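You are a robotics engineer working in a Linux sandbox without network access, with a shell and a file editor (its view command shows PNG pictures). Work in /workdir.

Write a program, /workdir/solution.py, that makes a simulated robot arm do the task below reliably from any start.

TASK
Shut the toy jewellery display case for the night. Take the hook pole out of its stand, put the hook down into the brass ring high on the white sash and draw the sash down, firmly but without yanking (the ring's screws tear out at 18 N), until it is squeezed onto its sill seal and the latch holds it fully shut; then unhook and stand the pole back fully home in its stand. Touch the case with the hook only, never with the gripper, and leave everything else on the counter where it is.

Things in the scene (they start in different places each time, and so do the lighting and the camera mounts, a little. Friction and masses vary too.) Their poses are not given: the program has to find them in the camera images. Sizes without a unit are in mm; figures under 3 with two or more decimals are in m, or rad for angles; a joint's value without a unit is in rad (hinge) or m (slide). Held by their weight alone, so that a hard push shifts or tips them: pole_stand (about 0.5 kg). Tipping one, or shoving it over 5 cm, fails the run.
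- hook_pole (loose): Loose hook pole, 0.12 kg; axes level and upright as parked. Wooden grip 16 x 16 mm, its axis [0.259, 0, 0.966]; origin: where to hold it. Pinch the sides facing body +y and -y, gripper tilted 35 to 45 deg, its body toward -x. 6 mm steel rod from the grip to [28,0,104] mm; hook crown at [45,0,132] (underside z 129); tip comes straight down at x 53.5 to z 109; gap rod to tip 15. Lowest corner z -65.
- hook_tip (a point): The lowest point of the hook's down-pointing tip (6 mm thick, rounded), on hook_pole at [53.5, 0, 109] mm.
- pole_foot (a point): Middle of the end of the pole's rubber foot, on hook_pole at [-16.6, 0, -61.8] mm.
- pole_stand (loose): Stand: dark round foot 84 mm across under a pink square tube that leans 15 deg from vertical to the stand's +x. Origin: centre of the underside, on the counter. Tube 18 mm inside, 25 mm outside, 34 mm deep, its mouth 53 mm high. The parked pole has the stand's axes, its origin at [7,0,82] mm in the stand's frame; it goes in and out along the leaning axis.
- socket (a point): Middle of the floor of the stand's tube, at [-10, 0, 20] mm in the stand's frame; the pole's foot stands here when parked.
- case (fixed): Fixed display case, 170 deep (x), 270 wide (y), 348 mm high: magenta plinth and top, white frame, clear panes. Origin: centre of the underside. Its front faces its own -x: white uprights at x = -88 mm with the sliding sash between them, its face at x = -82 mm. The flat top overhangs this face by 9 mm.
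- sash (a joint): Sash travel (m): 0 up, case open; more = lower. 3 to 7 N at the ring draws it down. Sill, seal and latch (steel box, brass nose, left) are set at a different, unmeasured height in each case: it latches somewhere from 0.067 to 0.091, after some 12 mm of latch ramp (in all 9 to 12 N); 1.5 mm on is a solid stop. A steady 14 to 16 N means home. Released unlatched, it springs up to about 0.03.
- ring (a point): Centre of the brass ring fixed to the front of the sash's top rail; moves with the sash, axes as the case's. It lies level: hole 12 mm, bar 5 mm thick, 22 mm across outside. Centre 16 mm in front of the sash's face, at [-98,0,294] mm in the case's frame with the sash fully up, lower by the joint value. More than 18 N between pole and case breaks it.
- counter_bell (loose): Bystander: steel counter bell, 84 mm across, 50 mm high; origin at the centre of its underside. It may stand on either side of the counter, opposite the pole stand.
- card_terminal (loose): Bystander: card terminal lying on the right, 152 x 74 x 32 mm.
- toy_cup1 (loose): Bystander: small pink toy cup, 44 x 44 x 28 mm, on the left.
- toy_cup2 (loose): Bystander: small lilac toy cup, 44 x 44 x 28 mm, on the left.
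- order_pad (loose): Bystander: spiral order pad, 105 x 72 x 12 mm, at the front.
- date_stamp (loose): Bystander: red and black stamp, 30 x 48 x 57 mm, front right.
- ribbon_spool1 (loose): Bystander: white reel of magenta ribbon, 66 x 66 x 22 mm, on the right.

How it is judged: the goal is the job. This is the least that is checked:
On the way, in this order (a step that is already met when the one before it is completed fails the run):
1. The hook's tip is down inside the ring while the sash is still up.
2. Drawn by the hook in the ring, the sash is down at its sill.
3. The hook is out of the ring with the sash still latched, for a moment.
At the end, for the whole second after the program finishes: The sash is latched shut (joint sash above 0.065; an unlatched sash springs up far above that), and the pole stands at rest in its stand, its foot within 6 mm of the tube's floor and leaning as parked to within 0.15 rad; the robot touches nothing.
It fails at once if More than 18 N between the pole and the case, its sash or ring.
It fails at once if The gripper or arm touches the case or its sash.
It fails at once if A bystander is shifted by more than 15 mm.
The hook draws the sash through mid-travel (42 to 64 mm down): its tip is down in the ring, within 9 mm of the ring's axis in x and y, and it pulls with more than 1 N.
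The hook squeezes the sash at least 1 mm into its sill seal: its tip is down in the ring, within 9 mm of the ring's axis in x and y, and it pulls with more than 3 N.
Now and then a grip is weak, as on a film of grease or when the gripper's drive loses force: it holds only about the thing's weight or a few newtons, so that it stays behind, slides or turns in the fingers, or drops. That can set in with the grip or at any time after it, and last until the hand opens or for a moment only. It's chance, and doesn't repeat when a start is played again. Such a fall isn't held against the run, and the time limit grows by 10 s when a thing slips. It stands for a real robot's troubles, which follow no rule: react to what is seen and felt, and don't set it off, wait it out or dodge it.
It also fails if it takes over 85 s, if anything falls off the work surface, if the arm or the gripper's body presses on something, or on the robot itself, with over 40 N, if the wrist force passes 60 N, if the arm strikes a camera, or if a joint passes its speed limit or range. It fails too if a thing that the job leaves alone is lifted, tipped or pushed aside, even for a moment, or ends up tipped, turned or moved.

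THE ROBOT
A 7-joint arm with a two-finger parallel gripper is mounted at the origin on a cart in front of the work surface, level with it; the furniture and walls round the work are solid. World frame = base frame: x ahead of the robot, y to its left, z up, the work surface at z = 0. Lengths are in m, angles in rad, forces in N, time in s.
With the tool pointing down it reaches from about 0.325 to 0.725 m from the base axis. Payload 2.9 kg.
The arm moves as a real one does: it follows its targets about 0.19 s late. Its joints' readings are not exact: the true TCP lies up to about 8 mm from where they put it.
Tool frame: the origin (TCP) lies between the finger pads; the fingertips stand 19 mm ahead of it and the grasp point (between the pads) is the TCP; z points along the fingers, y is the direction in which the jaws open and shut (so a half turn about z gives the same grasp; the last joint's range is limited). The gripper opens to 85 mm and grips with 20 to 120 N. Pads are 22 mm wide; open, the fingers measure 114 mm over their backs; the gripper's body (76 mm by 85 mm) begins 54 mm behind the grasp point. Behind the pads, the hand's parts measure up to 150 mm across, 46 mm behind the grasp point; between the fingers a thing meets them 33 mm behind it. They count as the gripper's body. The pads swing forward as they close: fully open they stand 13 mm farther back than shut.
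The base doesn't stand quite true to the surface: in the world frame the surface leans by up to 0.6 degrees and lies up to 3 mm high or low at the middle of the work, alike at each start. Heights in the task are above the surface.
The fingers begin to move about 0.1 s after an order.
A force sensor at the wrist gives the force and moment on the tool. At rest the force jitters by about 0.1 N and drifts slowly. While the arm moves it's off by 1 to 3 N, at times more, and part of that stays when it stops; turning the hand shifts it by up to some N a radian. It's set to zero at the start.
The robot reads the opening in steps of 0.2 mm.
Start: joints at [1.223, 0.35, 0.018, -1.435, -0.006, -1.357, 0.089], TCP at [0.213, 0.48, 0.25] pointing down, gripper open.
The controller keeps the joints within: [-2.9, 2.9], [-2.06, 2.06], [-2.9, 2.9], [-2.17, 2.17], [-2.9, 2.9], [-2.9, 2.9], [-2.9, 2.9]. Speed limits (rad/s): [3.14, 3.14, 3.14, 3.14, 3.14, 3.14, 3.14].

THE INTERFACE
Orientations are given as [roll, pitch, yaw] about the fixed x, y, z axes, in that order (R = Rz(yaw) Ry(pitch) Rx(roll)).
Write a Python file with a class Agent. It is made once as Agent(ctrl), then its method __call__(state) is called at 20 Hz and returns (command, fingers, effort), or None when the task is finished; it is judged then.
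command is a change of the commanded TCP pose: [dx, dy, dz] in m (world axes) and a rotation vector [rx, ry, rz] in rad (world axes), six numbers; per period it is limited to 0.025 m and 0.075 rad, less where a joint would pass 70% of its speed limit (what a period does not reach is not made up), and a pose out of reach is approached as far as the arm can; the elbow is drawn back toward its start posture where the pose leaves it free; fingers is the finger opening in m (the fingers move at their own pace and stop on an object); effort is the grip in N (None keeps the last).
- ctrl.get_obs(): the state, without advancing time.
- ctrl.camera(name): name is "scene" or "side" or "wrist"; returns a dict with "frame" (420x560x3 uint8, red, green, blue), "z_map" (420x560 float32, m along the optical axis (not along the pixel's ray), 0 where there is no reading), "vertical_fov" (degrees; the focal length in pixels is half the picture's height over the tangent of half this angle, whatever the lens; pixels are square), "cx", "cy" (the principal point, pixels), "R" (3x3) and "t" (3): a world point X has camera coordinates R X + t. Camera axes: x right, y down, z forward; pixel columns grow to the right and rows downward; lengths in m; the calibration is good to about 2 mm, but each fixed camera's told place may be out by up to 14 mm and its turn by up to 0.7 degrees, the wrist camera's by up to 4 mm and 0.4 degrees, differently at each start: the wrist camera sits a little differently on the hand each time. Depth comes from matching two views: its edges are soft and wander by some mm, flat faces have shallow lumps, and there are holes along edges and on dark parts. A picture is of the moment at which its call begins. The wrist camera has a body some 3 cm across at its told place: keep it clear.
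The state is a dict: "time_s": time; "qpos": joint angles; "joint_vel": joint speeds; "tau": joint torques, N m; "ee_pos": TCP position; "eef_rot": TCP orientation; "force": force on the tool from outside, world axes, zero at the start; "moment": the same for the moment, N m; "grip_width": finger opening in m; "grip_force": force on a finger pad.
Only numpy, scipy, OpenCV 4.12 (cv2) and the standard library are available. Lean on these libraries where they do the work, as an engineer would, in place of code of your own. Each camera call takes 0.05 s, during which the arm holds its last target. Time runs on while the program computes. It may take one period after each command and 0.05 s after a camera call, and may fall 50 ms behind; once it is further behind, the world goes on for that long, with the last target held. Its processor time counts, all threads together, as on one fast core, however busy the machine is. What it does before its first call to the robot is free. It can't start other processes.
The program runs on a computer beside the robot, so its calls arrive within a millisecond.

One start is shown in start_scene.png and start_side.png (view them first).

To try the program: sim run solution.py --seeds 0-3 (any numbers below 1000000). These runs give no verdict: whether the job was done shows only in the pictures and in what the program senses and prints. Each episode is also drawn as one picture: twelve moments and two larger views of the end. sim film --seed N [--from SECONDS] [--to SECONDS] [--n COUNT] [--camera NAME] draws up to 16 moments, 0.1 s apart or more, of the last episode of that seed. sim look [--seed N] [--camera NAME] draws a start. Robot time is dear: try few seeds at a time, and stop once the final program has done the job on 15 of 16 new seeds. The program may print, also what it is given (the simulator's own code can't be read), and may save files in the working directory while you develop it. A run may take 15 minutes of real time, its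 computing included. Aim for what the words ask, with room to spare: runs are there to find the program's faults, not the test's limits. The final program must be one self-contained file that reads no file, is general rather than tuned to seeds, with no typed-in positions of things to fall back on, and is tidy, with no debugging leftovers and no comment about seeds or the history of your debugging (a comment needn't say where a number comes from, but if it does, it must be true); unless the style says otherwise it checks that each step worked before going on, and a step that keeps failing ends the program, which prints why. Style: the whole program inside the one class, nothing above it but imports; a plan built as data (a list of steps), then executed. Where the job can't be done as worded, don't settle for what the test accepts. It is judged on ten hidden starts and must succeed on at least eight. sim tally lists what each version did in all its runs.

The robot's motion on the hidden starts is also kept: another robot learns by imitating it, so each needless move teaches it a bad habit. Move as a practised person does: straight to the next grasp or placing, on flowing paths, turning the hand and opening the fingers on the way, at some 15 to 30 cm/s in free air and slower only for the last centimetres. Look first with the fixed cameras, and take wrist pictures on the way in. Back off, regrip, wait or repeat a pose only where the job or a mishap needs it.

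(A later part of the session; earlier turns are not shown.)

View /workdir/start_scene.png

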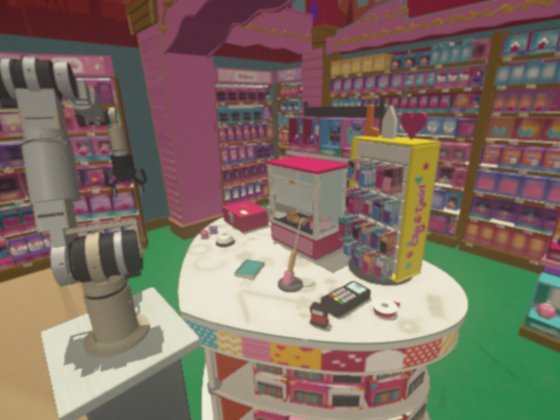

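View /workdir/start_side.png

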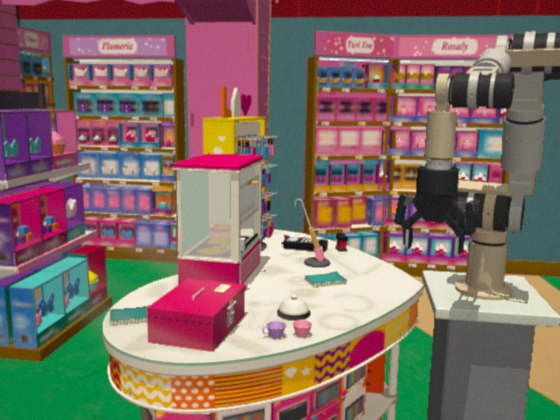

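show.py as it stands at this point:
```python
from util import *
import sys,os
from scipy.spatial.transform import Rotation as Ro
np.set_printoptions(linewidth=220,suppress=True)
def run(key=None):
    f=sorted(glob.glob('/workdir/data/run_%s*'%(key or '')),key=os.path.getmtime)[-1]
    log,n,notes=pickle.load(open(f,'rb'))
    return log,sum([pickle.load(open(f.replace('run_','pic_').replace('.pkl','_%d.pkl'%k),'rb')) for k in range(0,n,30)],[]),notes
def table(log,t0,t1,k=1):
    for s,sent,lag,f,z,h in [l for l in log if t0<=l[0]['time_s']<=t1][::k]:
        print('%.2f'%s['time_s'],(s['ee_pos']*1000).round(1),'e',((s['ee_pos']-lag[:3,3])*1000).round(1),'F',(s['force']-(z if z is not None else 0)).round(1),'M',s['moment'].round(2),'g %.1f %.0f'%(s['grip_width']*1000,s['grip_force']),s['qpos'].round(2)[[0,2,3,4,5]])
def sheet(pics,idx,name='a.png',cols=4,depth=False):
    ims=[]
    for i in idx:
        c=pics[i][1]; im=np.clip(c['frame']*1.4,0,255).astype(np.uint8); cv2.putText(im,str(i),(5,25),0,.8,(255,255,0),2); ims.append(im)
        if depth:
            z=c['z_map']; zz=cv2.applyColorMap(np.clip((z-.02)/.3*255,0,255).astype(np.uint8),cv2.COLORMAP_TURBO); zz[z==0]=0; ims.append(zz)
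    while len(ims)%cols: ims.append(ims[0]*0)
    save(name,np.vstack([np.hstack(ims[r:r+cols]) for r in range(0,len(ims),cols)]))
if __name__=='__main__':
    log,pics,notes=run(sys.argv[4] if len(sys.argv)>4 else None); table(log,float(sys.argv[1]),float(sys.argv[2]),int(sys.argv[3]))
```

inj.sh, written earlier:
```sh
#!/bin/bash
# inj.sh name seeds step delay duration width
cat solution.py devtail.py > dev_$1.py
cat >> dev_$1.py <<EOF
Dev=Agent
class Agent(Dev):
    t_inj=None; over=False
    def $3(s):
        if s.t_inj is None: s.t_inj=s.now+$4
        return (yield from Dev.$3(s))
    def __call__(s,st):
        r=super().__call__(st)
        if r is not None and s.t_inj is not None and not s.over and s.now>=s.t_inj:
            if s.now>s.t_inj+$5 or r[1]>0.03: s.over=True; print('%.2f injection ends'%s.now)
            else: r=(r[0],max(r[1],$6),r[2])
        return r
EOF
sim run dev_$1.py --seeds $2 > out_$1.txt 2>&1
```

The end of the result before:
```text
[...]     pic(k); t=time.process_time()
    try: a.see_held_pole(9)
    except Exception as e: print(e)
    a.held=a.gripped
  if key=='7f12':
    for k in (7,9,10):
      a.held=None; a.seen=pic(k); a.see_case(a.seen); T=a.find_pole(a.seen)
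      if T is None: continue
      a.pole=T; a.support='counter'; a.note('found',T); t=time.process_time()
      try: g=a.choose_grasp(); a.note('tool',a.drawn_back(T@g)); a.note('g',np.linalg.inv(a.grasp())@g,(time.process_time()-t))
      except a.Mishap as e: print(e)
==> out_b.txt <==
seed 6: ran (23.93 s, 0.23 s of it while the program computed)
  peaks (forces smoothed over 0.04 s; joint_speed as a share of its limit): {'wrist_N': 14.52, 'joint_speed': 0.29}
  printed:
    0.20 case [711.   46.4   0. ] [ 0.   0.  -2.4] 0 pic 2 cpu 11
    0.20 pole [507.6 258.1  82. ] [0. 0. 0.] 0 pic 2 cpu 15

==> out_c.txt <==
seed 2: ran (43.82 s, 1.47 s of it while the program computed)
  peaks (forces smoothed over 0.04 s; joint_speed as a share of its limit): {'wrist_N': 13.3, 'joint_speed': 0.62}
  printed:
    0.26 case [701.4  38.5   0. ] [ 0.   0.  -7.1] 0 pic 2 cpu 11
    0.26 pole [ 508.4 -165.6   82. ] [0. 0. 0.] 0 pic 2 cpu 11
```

```bash
cd /workdir && tail -12 dev_e.py | grep -E "def carry|t_inj=s|max\(r"; tail -12 dev_d.py | grep -E "def [a-z_]+\(s\):|t_inj=s|max\(r"; tail -12 dev_a.py | grep -E "t_inj=s|max\(r"
(./inj.sh a 3 draw_sash 0.3 99 0.0162 &  ./inj.sh b 7 unhook 0.0 99 0.0162 & wait); cut -c1-160 out_a.txt; cut -c1-160 out_b.txt
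```

```text
    def carry_to_ring(s):
        if s.t_inj is None: s.t_inj=s.now+0.1
            else: r=(r[0],max(r[1],0.0161),r[2])
    def carry_to_stand(s):
        if s.t_inj is None: s.t_inj=s.now+0.6
            else: r=(r[0],max(r[1],0.0165),r[2])
        if s.t_inj is None: s.t_inj=s.now+2.0
            else: r=(r[0],max(r[1],0.0162),r[2])
seed 3: ran (30.0 s, 0.7 s of it while the program computed)
  peaks (forces smoothed over 0.04 s; joint_speed as a share of its limit): {'wrist_N': 13.94, 'joint_speed': 0.73}
  printed:
    0.26 case [694.   28.9   0. ] [0.  0.  1.7] 0 pic 2 cpu 11
    0.26 pole [ 474.1 -190.4   82. ] [0. 0. 0.] 0 pic 2 cpu 11
    3.26 rough [ 478.7 -181.7   89. ] [0.2 2.  3.1] 0.91 pic 3 cpu 71
    3.66 parked [ 480.5 -181.9   90.4] [0.4 4.  0.7] 0.98 pic 4 cpu 71
    5.86 held [-0.7 -0.4  1.8] [-0.1  0.1  0.6] [0.99 1.9  1.  ] pic 5 cpu 31
    7.11 ring [606.4  21.7 295.9] [0.  0.  1.7] [  1. 198.] pic 7 cpu 47
    7.56 ring [606.5  21.6 295.3] [0.  0.  1.7] [  1. 241.] pic 8 cpu 39
    8.96 tip [0.  1.  0.7] [-0.  -0.   0.1] 0 pic 9 cpu 80
    9.01 tip [-0.   1.1 -0.8] [-0.   0.   0.1] 0 pic 9 cpu 83
    9.66 bearing 0.0144
    10.26 held [ 7.9 -0.8  5.5] [-0.2 -2.5  0.6] [ 0.99 11.38  1.  ] pic 10 cpu 35
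    10.8 s, draw_sash: the pole has dropped out of the hand
    10.81 injection ends
    11.96 case [706.   24.6   0. ] [0.  0.  1.6] 0.99 pic 12 cpu 19
    11.96 search [600.2  18.1 137.1] [ -1.  -19.8  13. ] 0.64 pic 12 cpu 103
    11.96 found on ring [600.2  18.1 137.1] [ -1.  -19.8  13.1] 0 pic 12 cpu 123
    11.96 foot [149.7 199.5  47.2] [0. 0. 0.] 0 pic 12 cpu 123
    12.98 case [705.9  24.6   0. ] [0.  0.  1.7] 1.0 pic 13 cpu 15
    12.98 search [601.7  16.2 137.7] [ -2.  -20.3  15.6] 0.72 pic 13 cpu 83
    17.19 held [ 12.   -0.4 -16.1] [ 0.4 -3.6  0.1] [1.   5.18 1.  ] pic 14 cpu 43
    21.64 home 0.0756 pull 14.4
    25.99 foot [ 0.6  0.6 -0.2] [0. 0. 0.] 0 pic 25 cpu 122
    26.04 foot [ 0.5  0.4 -0.1] [0. 0. 0.] 0 pic 25 cpu 125
    27.29 touch 0.0027
    28.34 case [706.3  24.6   0. ] [0.  0.  1.5] 1.0 pic 26 cpu 35
    28.34 search [ 479.8 -180.5   90.3] [1.5 4.1 4.5] 0.79 pic 26 cpu 183
    28.34 found on stand [ 479.8 -180.4   90.4] [1.7 4.1 4.6] 0 pic 26 cpu 207
    28.34 foot [0.2 0.9 3.2] [0. 0. 0.] 0 pic 26 cpu 207
    The sash is latched and the pole is back in its stand.
    weak drive 10.16 10.71 11
    saved f31b26
seed 3 drawn, picture: /workdir/pics/film_36_3.png
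1 run
seed 7: ran (32.15 s, 0.55 s of it while the program computed)
  peaks (forces smoothed over 0.04 s; joint_speed as a share of its limit): {'wrist_N': 14.25, 'joint_speed': 0.46}
  printed:
    0.25 case [726.4  96.1   0. ] [ 0.   0.  -5.3] 0 pic 2 cpu 7
    0.25 pole [ 487.6 -159.    82. ] [0. 0. 0.] 0 pic 2 cpu 7
    3.15 rough [ 488.4 -158.5   90.4] [-0.4  3.6 -6. ] 0.81 pic 3 cpu 114
    3.52 parked [ 492.4 -159.7   89.3] [-0.9  4.3 -6.1] 0.97 pic 4 cpu 67
    5.78 held [-0.  -0.5  1.2] [-0.6 -0.   0.4] [0.99 2.29 1.  ] pic 5 cpu 31
    7.17 ring [634.1  92.4 277.2] [ 0.   0.  -5.3] [  1. 146.] pic 7 cpu 39
    7.72 ring [634.   92.5 276.9] [ 0.   0.  -5.3] [  1. 127.] pic 8 cpu 43
    8.97 tip [-0.   1.3  0.1] [ 0.  -0.1  0.1] 0 pic 9 cpu 57
    9.62 bearing 0.0139
    14.62 home 0.0774 pull 14.2
    15.88 search [626.5  93.9  94.4] [  0.2 -19.4 -13.1] 0.71 pic 15 cpu 103
    15.9 s, unhook: the pole has dropped out of the hand
    15.88 injection ends
    16.99 case [731.9  83.4   0. ] [ 0.   0.  -4.4] 0.92 pic 16 cpu 39
    16.99 search [628.7  94.4  94.2] [  0.9 -20.3 -13.9] 0.72 pic 16 cpu 175
    16.99 found on ring [628.7  94.2  94.2] [  0.7 -20.3 -13.4] 0 pic 16 cpu 223
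    16.99 foot [137.4 265.3   0.4] [0. 0. 0.] 0 pic 16 cpu 223
    17.93 case [731.4  83.5   0. ] [ 0.   0.  -4.4] 0.85 pic 17 cpu 31
    17.93 search [627.   90.9  92.1] [ -1.  -20.2 -18.5] 0.66 pic 17 cpu 103
    21.60 held [ 12.8   0.1 -16.8] [-0.4 -2.9 -0.3] [0.98 1.88 1.  ] pic 18 cpu 39
    24.05 home 0.0780 pull 14.2
    28.30 foot [ 0.8  0.5 -0.2] [0. 0. 0.] 0 pic 25 cpu 120
    29.70 touch -0.0003
    30.75 case [732.8  83.4   0. ] [ 0.   0.  -4.4] 0.98 pic 26 cpu 15
    30.75 search [ 491.5 -157.1   88.8] [-0.9  4.2 -7.5] 0.68 pic 26 cpu 83
    30.75 found on stand [ 491.4 -157.6   88.8] [-1.   4.2 -7.3] 0 pic 26 cpu 107
    30.75 foot [-0.  -0.1 -0.4] [0. 0. 0.] 0 pic 26 cpu 111
    The sash is latched and the pole is back in its stand.
    weak drive 14.78 15.78 21
    saved 39984d
seed 7 drawn, picture: /workdir/pics/film_35_7.png
1 run
```

View /workdir/pics/film_36_3.png

```bash
cd /workdir && python3 show.py 9.6 19 2 f31b | cut -c1-130; python3 - <<'EOF'
from show import *
log,pics,notes=run('f31b'); sheet(pics,[10,11,12,13,14,15,16,17],'a.png')
EOF
```

View /workdir/a.png

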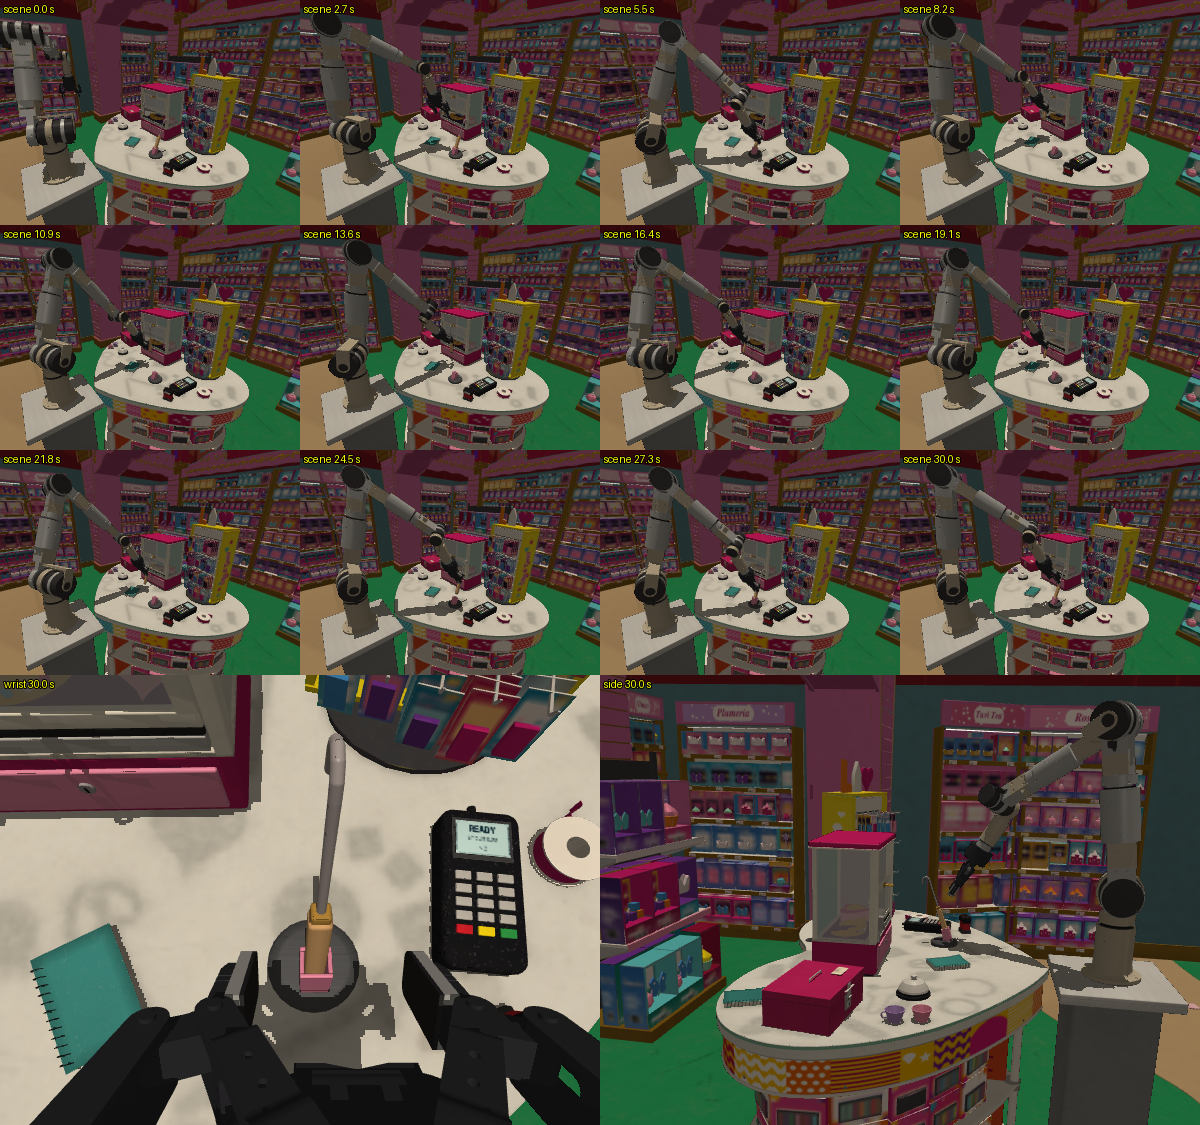

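```text
9.61 [556.   21.  171.1] e [1.3 0.6 1.5] F [ 1.5 -0.2  4.1] M [-0.02 -0.07 -0.03] g 14.5 98 [ 0.35 -0.22 -2.03 -0.11 -0.26]
9.71 [555.5  20.8 167.5] e [0.8 0.4 0.9] F [ 2.4 -0.3  3.9] M [-0.01 -0.07 -0.02] g 14.5 98 [ 0.35 -0.22 -2.04 -0.11 -0.25]
9.81 [555.2  20.7 163.5] e [0.5 0.3 0.4] F [ 3.4 -0.   4.1] M [-0.01 -0.15 -0.03] g 14.5 98 [ 0.35 -0.22 -2.04 -0.1  -0.24]
9.91 [555.   20.6 158.8] e [ 0.1  0.3 -0.1] F [ 3.8 -0.2  4.7] M [-0.01 -0.17 -0.04] g 14.5 98 [ 0.36 -0.22 -2.05 -0.1  -0.23]
10.01 [555.   20.6 153.7] e [-0.2  0.2 -0.4] F [ 3.7 -0.2  4.4] M [-0.   -0.22 -0.04] g 14.5 98 [ 0.36 -0.23 -2.05 -0.09 -0.22]
10.11 [555.1  20.5 148.6] e [-0.4  0.2 -0.5] F [3.4 0.3 4.3] M [-0.01 -0.23 -0.03] g 14.5 98 [ 0.36 -0.23 -2.05 -0.09 -0.21]
10.21 [552.9  20.1 141.2] e [-3.  -0.1 -0.6] F [-0.6 -0.2  0.2] M [-0.03  0.48 -0.01] g 16.1 0 [ 0.36 -0.23 -2.06 -0.08 -0.2 ]
10.36 [554.1  20.3 135.4] e [-2.   0.  -1.9] F [-0.3 -0.4  1. ] M [-0.01  0.39 -0.  ] g 16.1 0 [ 0.36 -0.23 -2.06 -0.07 -0.18]
10.46 [554.7  20.4 131.9] e [-1.5  0.1 -1.5] F [-0.9 -0.2  1.2] M [-0.03  0.39 -0.01] g 16.1 0 [ 0.36 -0.23 -2.07 -0.06 -0.16]
10.56 [554.9  20.4 127.6] e [-1.3  0.1 -1.5] F [-0.   0.4  1.1] M [-0.02  0.39  0.  ] g 16.1 0 [ 0.36 -0.23 -2.07 -0.06 -0.15]
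10.66 [555.   20.4 123.4] e [-1.2  0.1 -1.3] F [-0.  -0.   0.6] M [-0.02  0.39 -0.  ] g 16.1 0 [ 0.36 -0.24 -2.07 -0.05 -0.14]
10.76 [555.1  20.4 120.2] e [-1.1  0.1  0.3] F [0.1 0.  0.5] M [-0.02  0.4  -0.02] g 16.1 0 [ 0.36 -0.24 -2.07 -0.04 -0.13]
11.01 [555.2  20.4 117. ] e [-1.   0.1 -3.3] F [0.1 0.2 1.3] M [-0.02  0.39  0.  ] g 16.1 0 [ 0.36 -0.24 -2.08 -0.03 -0.12]
11.11 [553.9  20.  116.4] e [-2.3 -0.3 -5.6] F [0.1 0.1 1.1] M [-0.01  0.38 -0.  ] g 29.6 0 [ 0.37 -0.24 -2.08 -0.03 -0.13]
11.21 [552.8  19.7 117. ] e [-3.4 -0.6 -5.9] F [0. 0. 1.] M [-0.01  0.41 -0.01] g 40.0 0 [ 0.37 -0.24 -2.07 -0.02 -0.13]
11.31 [554.   19.9 120.6] e [-1.9 -0.4 -3.1] F [0.2 0.1 0.3] M [-0.01  0.39 -0.  ] g 40.0 0 [ 0.37 -0.25 -2.07 -0.02 -0.14]
11.41 [554.   20.  125.6] e [-1.  -0.2 -1.1] F [0.2 0.2 0.6] M [-0.02  0.38 -0.02] g 40.0 0 [ 0.38 -0.26 -2.07 -0.02 -0.15]
11.51 [552.2  20.1 132.8] e [-0.7 -0.1 -0.2] F [0.1 0.3 0.6] M [-0.02  0.4  -0.01] g 46.0 0 [ 0.39 -0.27 -2.06 -0.02 -0.17]
11.61 [549.1  20.4 143.1] e [-0.5  0.2 -0. ] F [0.3 0.3 0.4] M [-0.02  0.4  -0.01] g 60.4 0 [ 0.41 -0.28 -2.06 -0.02 -0.19]
11.71 [545.2  20.6 156.4] e [-0.2  0.5  0.2] F [-0.1  0.4  1.2] M [-0.01  0.39 -0.01] g 65.0 0 [ 0.43 -0.3  -2.05 -0.03 -0.23]
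11.81 [541.1  20.7 170.4] e [0.2 0.8 0.3] F [-0.9  0.2  0.5] M [-0.02  0.38  0.  ] g 65.0 0 [ 0.45 -0.32 -2.05 -0.04 -0.26]
11.91 [537.8  20.7 180.9] e [ 1.7  0.9 -3.9] F [ 0.5 -0.1  1.4] M [-0.02  0.39 -0.  ] g 65.0 0 [ 0.47 -0.33 -2.04 -0.06 -0.29]
12.13 [535.2  20.4 188.9] e [-0.6  0.8 -0.6] F [-0.4 -0.2  0.6] M [-0.03  0.47 -0.03] g 65.0 0 [ 0.48 -0.34 -2.04 -0.07 -0.31]
12.23 [541.   24.7 193.4] e [2.1 6.1 2.5] F [0.1 1.6 1.9] M [0.1  0.38 0.09] g 52.0 0 [ 0.44 -0.3  -2.05 -0.03 -0.27]
12.33 [544.6  24.  193.3] e [0.1 7.2 0.5] F [ 0.1 -0.5  1.2] M [-0.06  0.44  0.  ] g 40.2 0 [ 0.33 -0.21 -2.08  0.08 -0.21]
12.43 [547.8  23.4 193.4] e [-3.2  8.8 -1.4] F [-0.3  0.   0.7] M [-0.07  0.46 -0.01] g 40.0 0 [ 0.19 -0.08 -2.1   0.22 -0.17]
12.53 [551.6  22.3 193.9] e [-6.   9.5 -2.1] F [-0.3 -0.2  1.3] M [-0.09  0.48  0.  ] g 40.0 0 [ 0.04  0.05 -2.11  0.39 -0.14]
12.63 [556.5  19.9 194.8] e [-7.   8.  -1.7] F [0.4 0.1 1. ] M [-0.08  0.48  0.01] g 40.0 0 [-0.1   0.16 -2.12  0.56 -0.13]
12.73 [559.8  13.5 195.7] e [-7.3  2.  -1.1] F [0.5 0.4 0.9] M [-0.08  0.48 -0.01] g 40.0 0 [-0.18  0.23 -2.12  0.67 -0.12]
12.83 [561.2   9.4 196.2] e [-7.1 -2.  -0.6] F [-0.2  0.1  1.3] M [-0.08  0.48 -0.  ] g 40.0 0 [-0.22  0.25 -2.12  0.73 -0.11]
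12.93 [561.8   9.4 196.2] e [-6.6 -2.  -0.6] F [0.1 0.2 1.1] M [-0.1   0.49 -0.02] g 40.0 0 [-0.23  0.26 -2.12  0.76 -0.11]
13.14 [562.8   9.7 195.9] e [-6.  -1.8  0.1] F [-0.1  0.   1.1] M [-0.09  0.49 -0.01] g 40.0 0 [-0.26  0.28 -2.12  0.82 -0.11]
13.24 [564.6  12.6 194.9] e [-5.5  1.1  2.5] F [-0.4 -0.7  1.8] M [-0.09  0.46 -0.03] g 40.0 0 [-0.3   0.32 -2.12  0.91 -0.11]
13.34 [567.4  17.5 189.3] e [-5.2  6.   3.1] F [-0.3  0.1  2.1] M [-0.08  0.5   0.01] g 40.0 0 [-0.36  0.38 -2.12  1.05 -0.11]
13.44 [569.7  17.2 181.6] e [-6.   5.5  3.4] F [0.1 0.3 1.1] M [-0.08  0.5  -0.  ] g 40.0 0 [-0.44  0.44 -2.12  1.21 -0.12]
13.54 [571.6  12.9 173.9] e [-7.2  1.1  3.1] F [-1.6  0.7 -0.2] M [-0.04  0.56  0.07] g 40.0 0 [-0.48  0.45 -2.12  1.37 -0.13]
13.64 [572.9   7.8 166.6] e [-8.2 -4.1  1.5] F [ 0.2 -1.9  0.6] M [-0.18  0.55 -0.1 ] g 40.0 0 [-0.51  0.45 -2.12  1.51 -0.14]
13.74 [574.2  10.2 161.8] e [-8.7 -1.9  0.7] F [-0.5 -0.   1.1] M [-0.1   0.52  0.02] g 40.0 0 [-0.49  0.42 -2.12  1.61 -0.16]
13.84 [576.8   8.6 159.3] e [-7.5 -3.8  1.2] F [-0.  -0.1  1.1] M [-0.1   0.51 -0.01] g 40.0 0 [-0.47  0.38 -2.12  1.67 -0.18]
13.94 [578.9   8.  157.3] e [-6.6 -4.6  1.5] F [-0.2  1.   1.4] M [-0.06  0.48  0.04] g 34.2 0 [-0.44  0.33 -2.11  1.72 -0.2 ]
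14.04 [580.3   8.3 155.9] e [-6.  -4.6  1.6] F [-0.3  0.4  1.2] M [-0.11  0.52 -0.01] g 26.1 0 [-0.41  0.29 -2.1   1.75 -0.22]
14.14 [581.2   8.5 155.2] e [-5.4 -4.5  1.7] F [-0.6 -0.2  1. ] M [-0.15  0.53 -0.04] g 26.1 0 [-0.38  0.26 -2.1   1.77 -0.23]
14.24 [581.9   8.9 154.9] e [-4.8 -4.   1.6] F [-0.1  0.1  0.8] M [-0.11  0.52 -0.01] g 26.1 0 [-0.36  0.22 -2.09  1.78 -0.24]
14.34 [582.5   9.5 154.7] e [-4.2 -3.4  1.4] F [-0.3  0.2  0.9] M [-0.1   0.55  0.03] g 26.1 0 [-0.33  0.19 -2.09  1.78 -0.26]
14.44 [583.6  11.1 154.7] e [-3.1 -1.9  1.4] F [ 0.  -0.   0.9] M [-0.12  0.51 -0.01] g 26.1 0 [-0.31  0.16 -2.08  1.79 -0.27]
14.54 [584.5  12.8 154.3] e [-2.2 -0.2  1. ] F [-0.3  0.2  1. ] M [-0.12  0.52  0.  ] g 26.1 0 [-0.29  0.14 -2.08  1.8  -0.28]
14.64 [585.   14.1 153.8] e [-1.7  1.2  0.5] F [-0.6 -0.1  0.8] M [-0.13  0.53 -0.01] g 26.1 0 [-0.27  0.11 -2.07  1.81 -0.29]
14.74 [585.4  15.1 153.6] e [-1.3  2.1  0.3] F [-0.6  0.5  1. ] M [-0.13  0.51 -0.  ] g 26.1 0 [-0.25  0.09 -2.07  1.81 -0.3 ]
14.84 [585.6  15.7 153.5] e [-1.1  2.8  0.2] F [-0.5 -0.2  0.9] M [-0.13  0.52 -0.01] g 19.3 0 [-0.23  0.07 -2.07  1.82 -0.31]
14.94 [585.9  16.2 153.5] e [-0.8  3.2  0.2] F [-0.6 -0.1  1.2] M [-0.13  0.48 -0.02] g 15.3 23 [-0.21  0.05 -2.07  1.82 -0.32]
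15.04 [586.2  16.2 153.7] e [-0.5  3.2  0.4] F [-1.  -0.4  1.9] M [-0.1   0.37 -0.03] g 12.8 98 [-0.19  0.03 -2.06  1.82 -0.32]
15.14 [586.1  16.2 153.8] e [-0.3  3.1  0.4] F [-0.4 -0.5  1.2] M [-0.13  0.52 -0.04] g 12.8 98 [-0.18  0.01 -2.06  1.82 -0.32]
15.24 [585.3  17.7 153. ] e [-0.   4.2 -0.5] F [-1.  -0.7  5.5] M [ 0.03 -0.1  -0.03] g 12.8 99 [-0.16  0.   -2.05  1.79 -0.32]
15.34 [581.8  17.8 150.6] e [-1.2  3.5 -3.2] F [-0.2  0.2  4.1] M [-0.03  0.02 -0.03] g 12.8 99 [-0.14  0.01 -2.05  1.7  -0.29]
15.44 [578.   18.2 150.4] e [-1.7  2.8 -4.1] F [ 0.1 -1.2  4.3] M [-0.03 -0.02 -0.09] g 12.8 98 [-0.11  0.01 -2.04  1.56 -0.25]
15.54 [574.7  20.6 150.6] e [-1.1  4.3 -4.6] F [ 0.8 -0.5  4.3] M [-0.03 -0.04 -0.11] g 12.8 99 [-0.06 -0.01 -2.03  1.4  -0.22]
15.64 [571.5  21.5 151.2] e [-0.2  4.6 -4.8] F [ 1.7 -1.   2.5] M [-0.1   0.28 -0.2 ] g 12.8 98 [ 0.02 -0.06 -2.02  1.22 -0.2 ]
15.74 [567.4  22.2 153.2] e [-0.3  4.9 -3.8] F [ 0.9 -1.4  0. ] M [-0.19  0.58 -0.23] g 12.8 98 [ 0.14 -0.16 -2.01  1.06 -0.21]
15.84 [564.4  24.5 154.8] e [ 0.8  6.7 -3.3] F [ 0.3 -1.9  0.1] M [-0.1   0.52 -0.38] g 12.8 99 [ 0.27 -0.27 -1.99  0.92 -0.22]
15.94 [560.5  24.7 156.1] e [ 0.8  6.3 -3.3] F [ 0.6 -2.2  0.3] M [-0.13  0.52 -0.31] g 12.8 98 [ 0.4  -0.39 -1.97  0.8  -0.25]
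16.04 [556.5  25.1 157.8] e [ 0.8  6.1 -2.9] F [-0.3 -1.9 -0.4] M [-0.16  0.52 -0.27] g 12.8 98 [ 0.5  -0.48 -1.95  0.71 -0.29]
16.14 [552.7  25.5 159.9] e [ 0.8  5.8 -2.4] F [-0.1 -1.6  0.3] M [-0.11  0.49 -0.21] g 12.8 98 [ 0.58 -0.56 -1.93  0.63 -0.33]
16.24 [549.4  25.7 162. ] e [ 0.9  5.3 -1.8] F [ 0.7 -1.   0.8] M [-0.11  0.46 -0.17] g 12.8 98 [ 0.64 -0.62 -1.91  0.58 -0.36]
16.34 [547.   25.7 164.1] e [ 0.9  4.6 -1.3] F [ 0.7 -1.  -0.1] M [-0.08  0.45 -0.13] g 12.8 98 [ 0.68 -0.65 -1.9   0.54 -0.39]
16.44 [545.6  25.5 166.1] e [ 0.8  3.7 -0.9] F [ 0.2 -0.6  0.3] M [-0.06  0.45 -0.09] g 12.8 98 [ 0.7  -0.67 -1.89  0.51 -0.4 ]
16.54 [545.   24.5 167.3] e [ 0.7  2.1 -0.9] F [-0.1  0.2  0. ] M [-0.07  0.48 -0.02] g 12.8 99 [ 0.71 -0.67 -1.89  0.48 -0.41]
16.64 [545.   22.  167.9] e [ 0.7 -0.8 -1.2] F [-0.5  0.2  0.3] M [-0.04  0.49 -0.02] g 12.8 99 [ 0.71 -0.67 -1.89  0.46 -0.41]
16.74 [545.3  19.5 169.5] e [ 1.  -3.5  0. ] F [ 0.1 -0.5 -0.1] M [-0.04  0.48 -0.01] g 12.8 99 [ 0.71 -0.67 -1.89  0.44 -0.41]
16.84 [545.9  18.5 171.2] e [ 1.6 -4.4  1.7] F [-0.1  0.4 -0.6] M [-0.03  0.51 -0.02] g 12.8 99 [ 0.7  -0.67 -1.89  0.43 -0.41]
16.94 [547.1  18.4 172.7] e [ 2.9 -4.6  3.2] F [0.1 0.6 0.5] M [-0.02  0.44 -0.  ] g 12.8 99 [ 0.7  -0.66 -1.89  0.41 -0.41]
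17.04 [546.2  18.  172. ] e [ 2.  -5.   2.5] F [-0.   0.3  0.2] M [-0.03  0.5  -0.  ] g 12.8 99 [ 0.69 -0.65 -1.89  0.4  -0.4 ]
17.14 [545.5  17.8 171.3] e [ 1.2 -5.1  1.8] F [ 0.3  0.4 -0.2] M [-0.03  0.5   0.  ] g 12.8 99 [ 0.68 -0.64 -1.9   0.39 -0.4 ]
17.29 [545.4  18.4 170.9] e [ 1.1 -4.6  1.9] F [0.7 0.3 0.5] M [-0.01  0.43  0.04] g 12.8 99 [ 0.68 -0.63 -1.9   0.38 -0.4 ]
17.39 [546.4  19.1 169.6] e [ 2.2 -3.9  2.5] F [1.3 0.4 4.4] M [ 0.   -0.2   0.04] g 12.8 99 [ 0.67 -0.62 -1.9   0.38 -0.39]
17.49 [546.7  20.  166.5] e [ 2.4 -3.   3.4] F [2.1 0.5 4. ] M [ 0.   -0.25  0.  ] g 12.8 99 [ 0.65 -0.6  -1.91  0.37 -0.38]
17.59 [546.3  20.8 162.5] e [ 2.  -2.2  4.3] F [2.4 0.6 4.4] M [ 0.   -0.29  0.04] g 12.8 99 [ 0.64 -0.58 -1.92  0.37 -0.37]
17.69 [546.5  20.8 158.1] e [ 2.1 -2.2  4.8] F [2.7 0.9 5.5] M [ 0.01 -0.34  0.05] g 12.8 99 [ 0.63 -0.57 -1.93  0.37 -0.36]
17.84 [546.6  19.2 149.9] e [ 1.9 -3.9  3.7] F [2.1 1.6 4.9] M [ 0.03 -0.36  0.13] g 12.8 99 [ 0.6  -0.54 -1.94  0.38 -0.34]
17.94 [546.4  18.9 145.6] e [ 1.5 -4.3  3.1] F [2.7 1.2 5.3] M [ 0.07 -0.4   0.17] g 12.8 99 [ 0.59 -0.53 -1.94  0.38 -0.33]
18.04 [546.3  18.7 142.3] e [ 1.3 -4.5  2.4] F [2.5 1.2 5.3] M [ 0.02 -0.4   0.18] g 12.8 99 [ 0.58 -0.52 -1.95  0.38 -0.32]
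18.14 [546.3  18.7 139.8] e [ 1.1 -4.7  2. ] F [3.  0.6 5.4] M [ 0.07 -0.42  0.21] g 12.8 99 [ 0.57 -0.51 -1.95  0.38 -0.31]
18.24 [546.3  18.7 137.8] e [ 0.9 -4.7  1.7] F [3.3 1.1 5.6] M [ 0.06 -0.44  0.2 ] g 12.8 99 [ 0.57 -0.5  -1.95  0.38 -0.31]
18.39 [546.5  19.  135.1] e [ 0.7 -4.6  1.3] F [2.6 1.2 5.6] M [ 0.02 -0.44  0.19] g 12.8 99 [ 0.56 -0.49 -1.95  0.38 -0.3 ]
18.49 [546.7  19.  133.8] e [ 0.6 -4.6  1.3] F [2.7 1.3 5.7] M [ 0.02 -0.44  0.18] g 12.8 99 [ 0.55 -0.49 -1.96  0.38 -0.3 ]
18.59 [546.9  19.  132.4] e [ 0.6 -4.8  1.3] F [2.5 1.2 5.7] M [ 0.07 -0.44  0.19] g 12.8 99 [ 0.55 -0.48 -1.96  0.38 -0.3 ]
18.69 [547.7  18.9 131.6] e [ 1.3 -4.9  1.9] F [2.2 1.6 7.6] M [ 0.06 -0.77  0.19] g 12.8 99 [ 0.54 -0.47 -1.96  0.38 -0.29]
18.79 [548.2  19.  130.5] e [ 1.5 -5.   2.2] F [2.2 1.7 8. ] M [ 0.04 -0.81  0.19] g 12.8 99 [ 0.53 -0.47 -1.96  0.37 -0.29]
18.94 [548.5  19.1 129.6] e [ 1.6 -5.1  2.4] F [2.1 1.5 8.6] M [ 0.03 -0.85  0.16] g 12.8 100 [ 0.53 -0.46 -1.96  0.37 -0.28]
```

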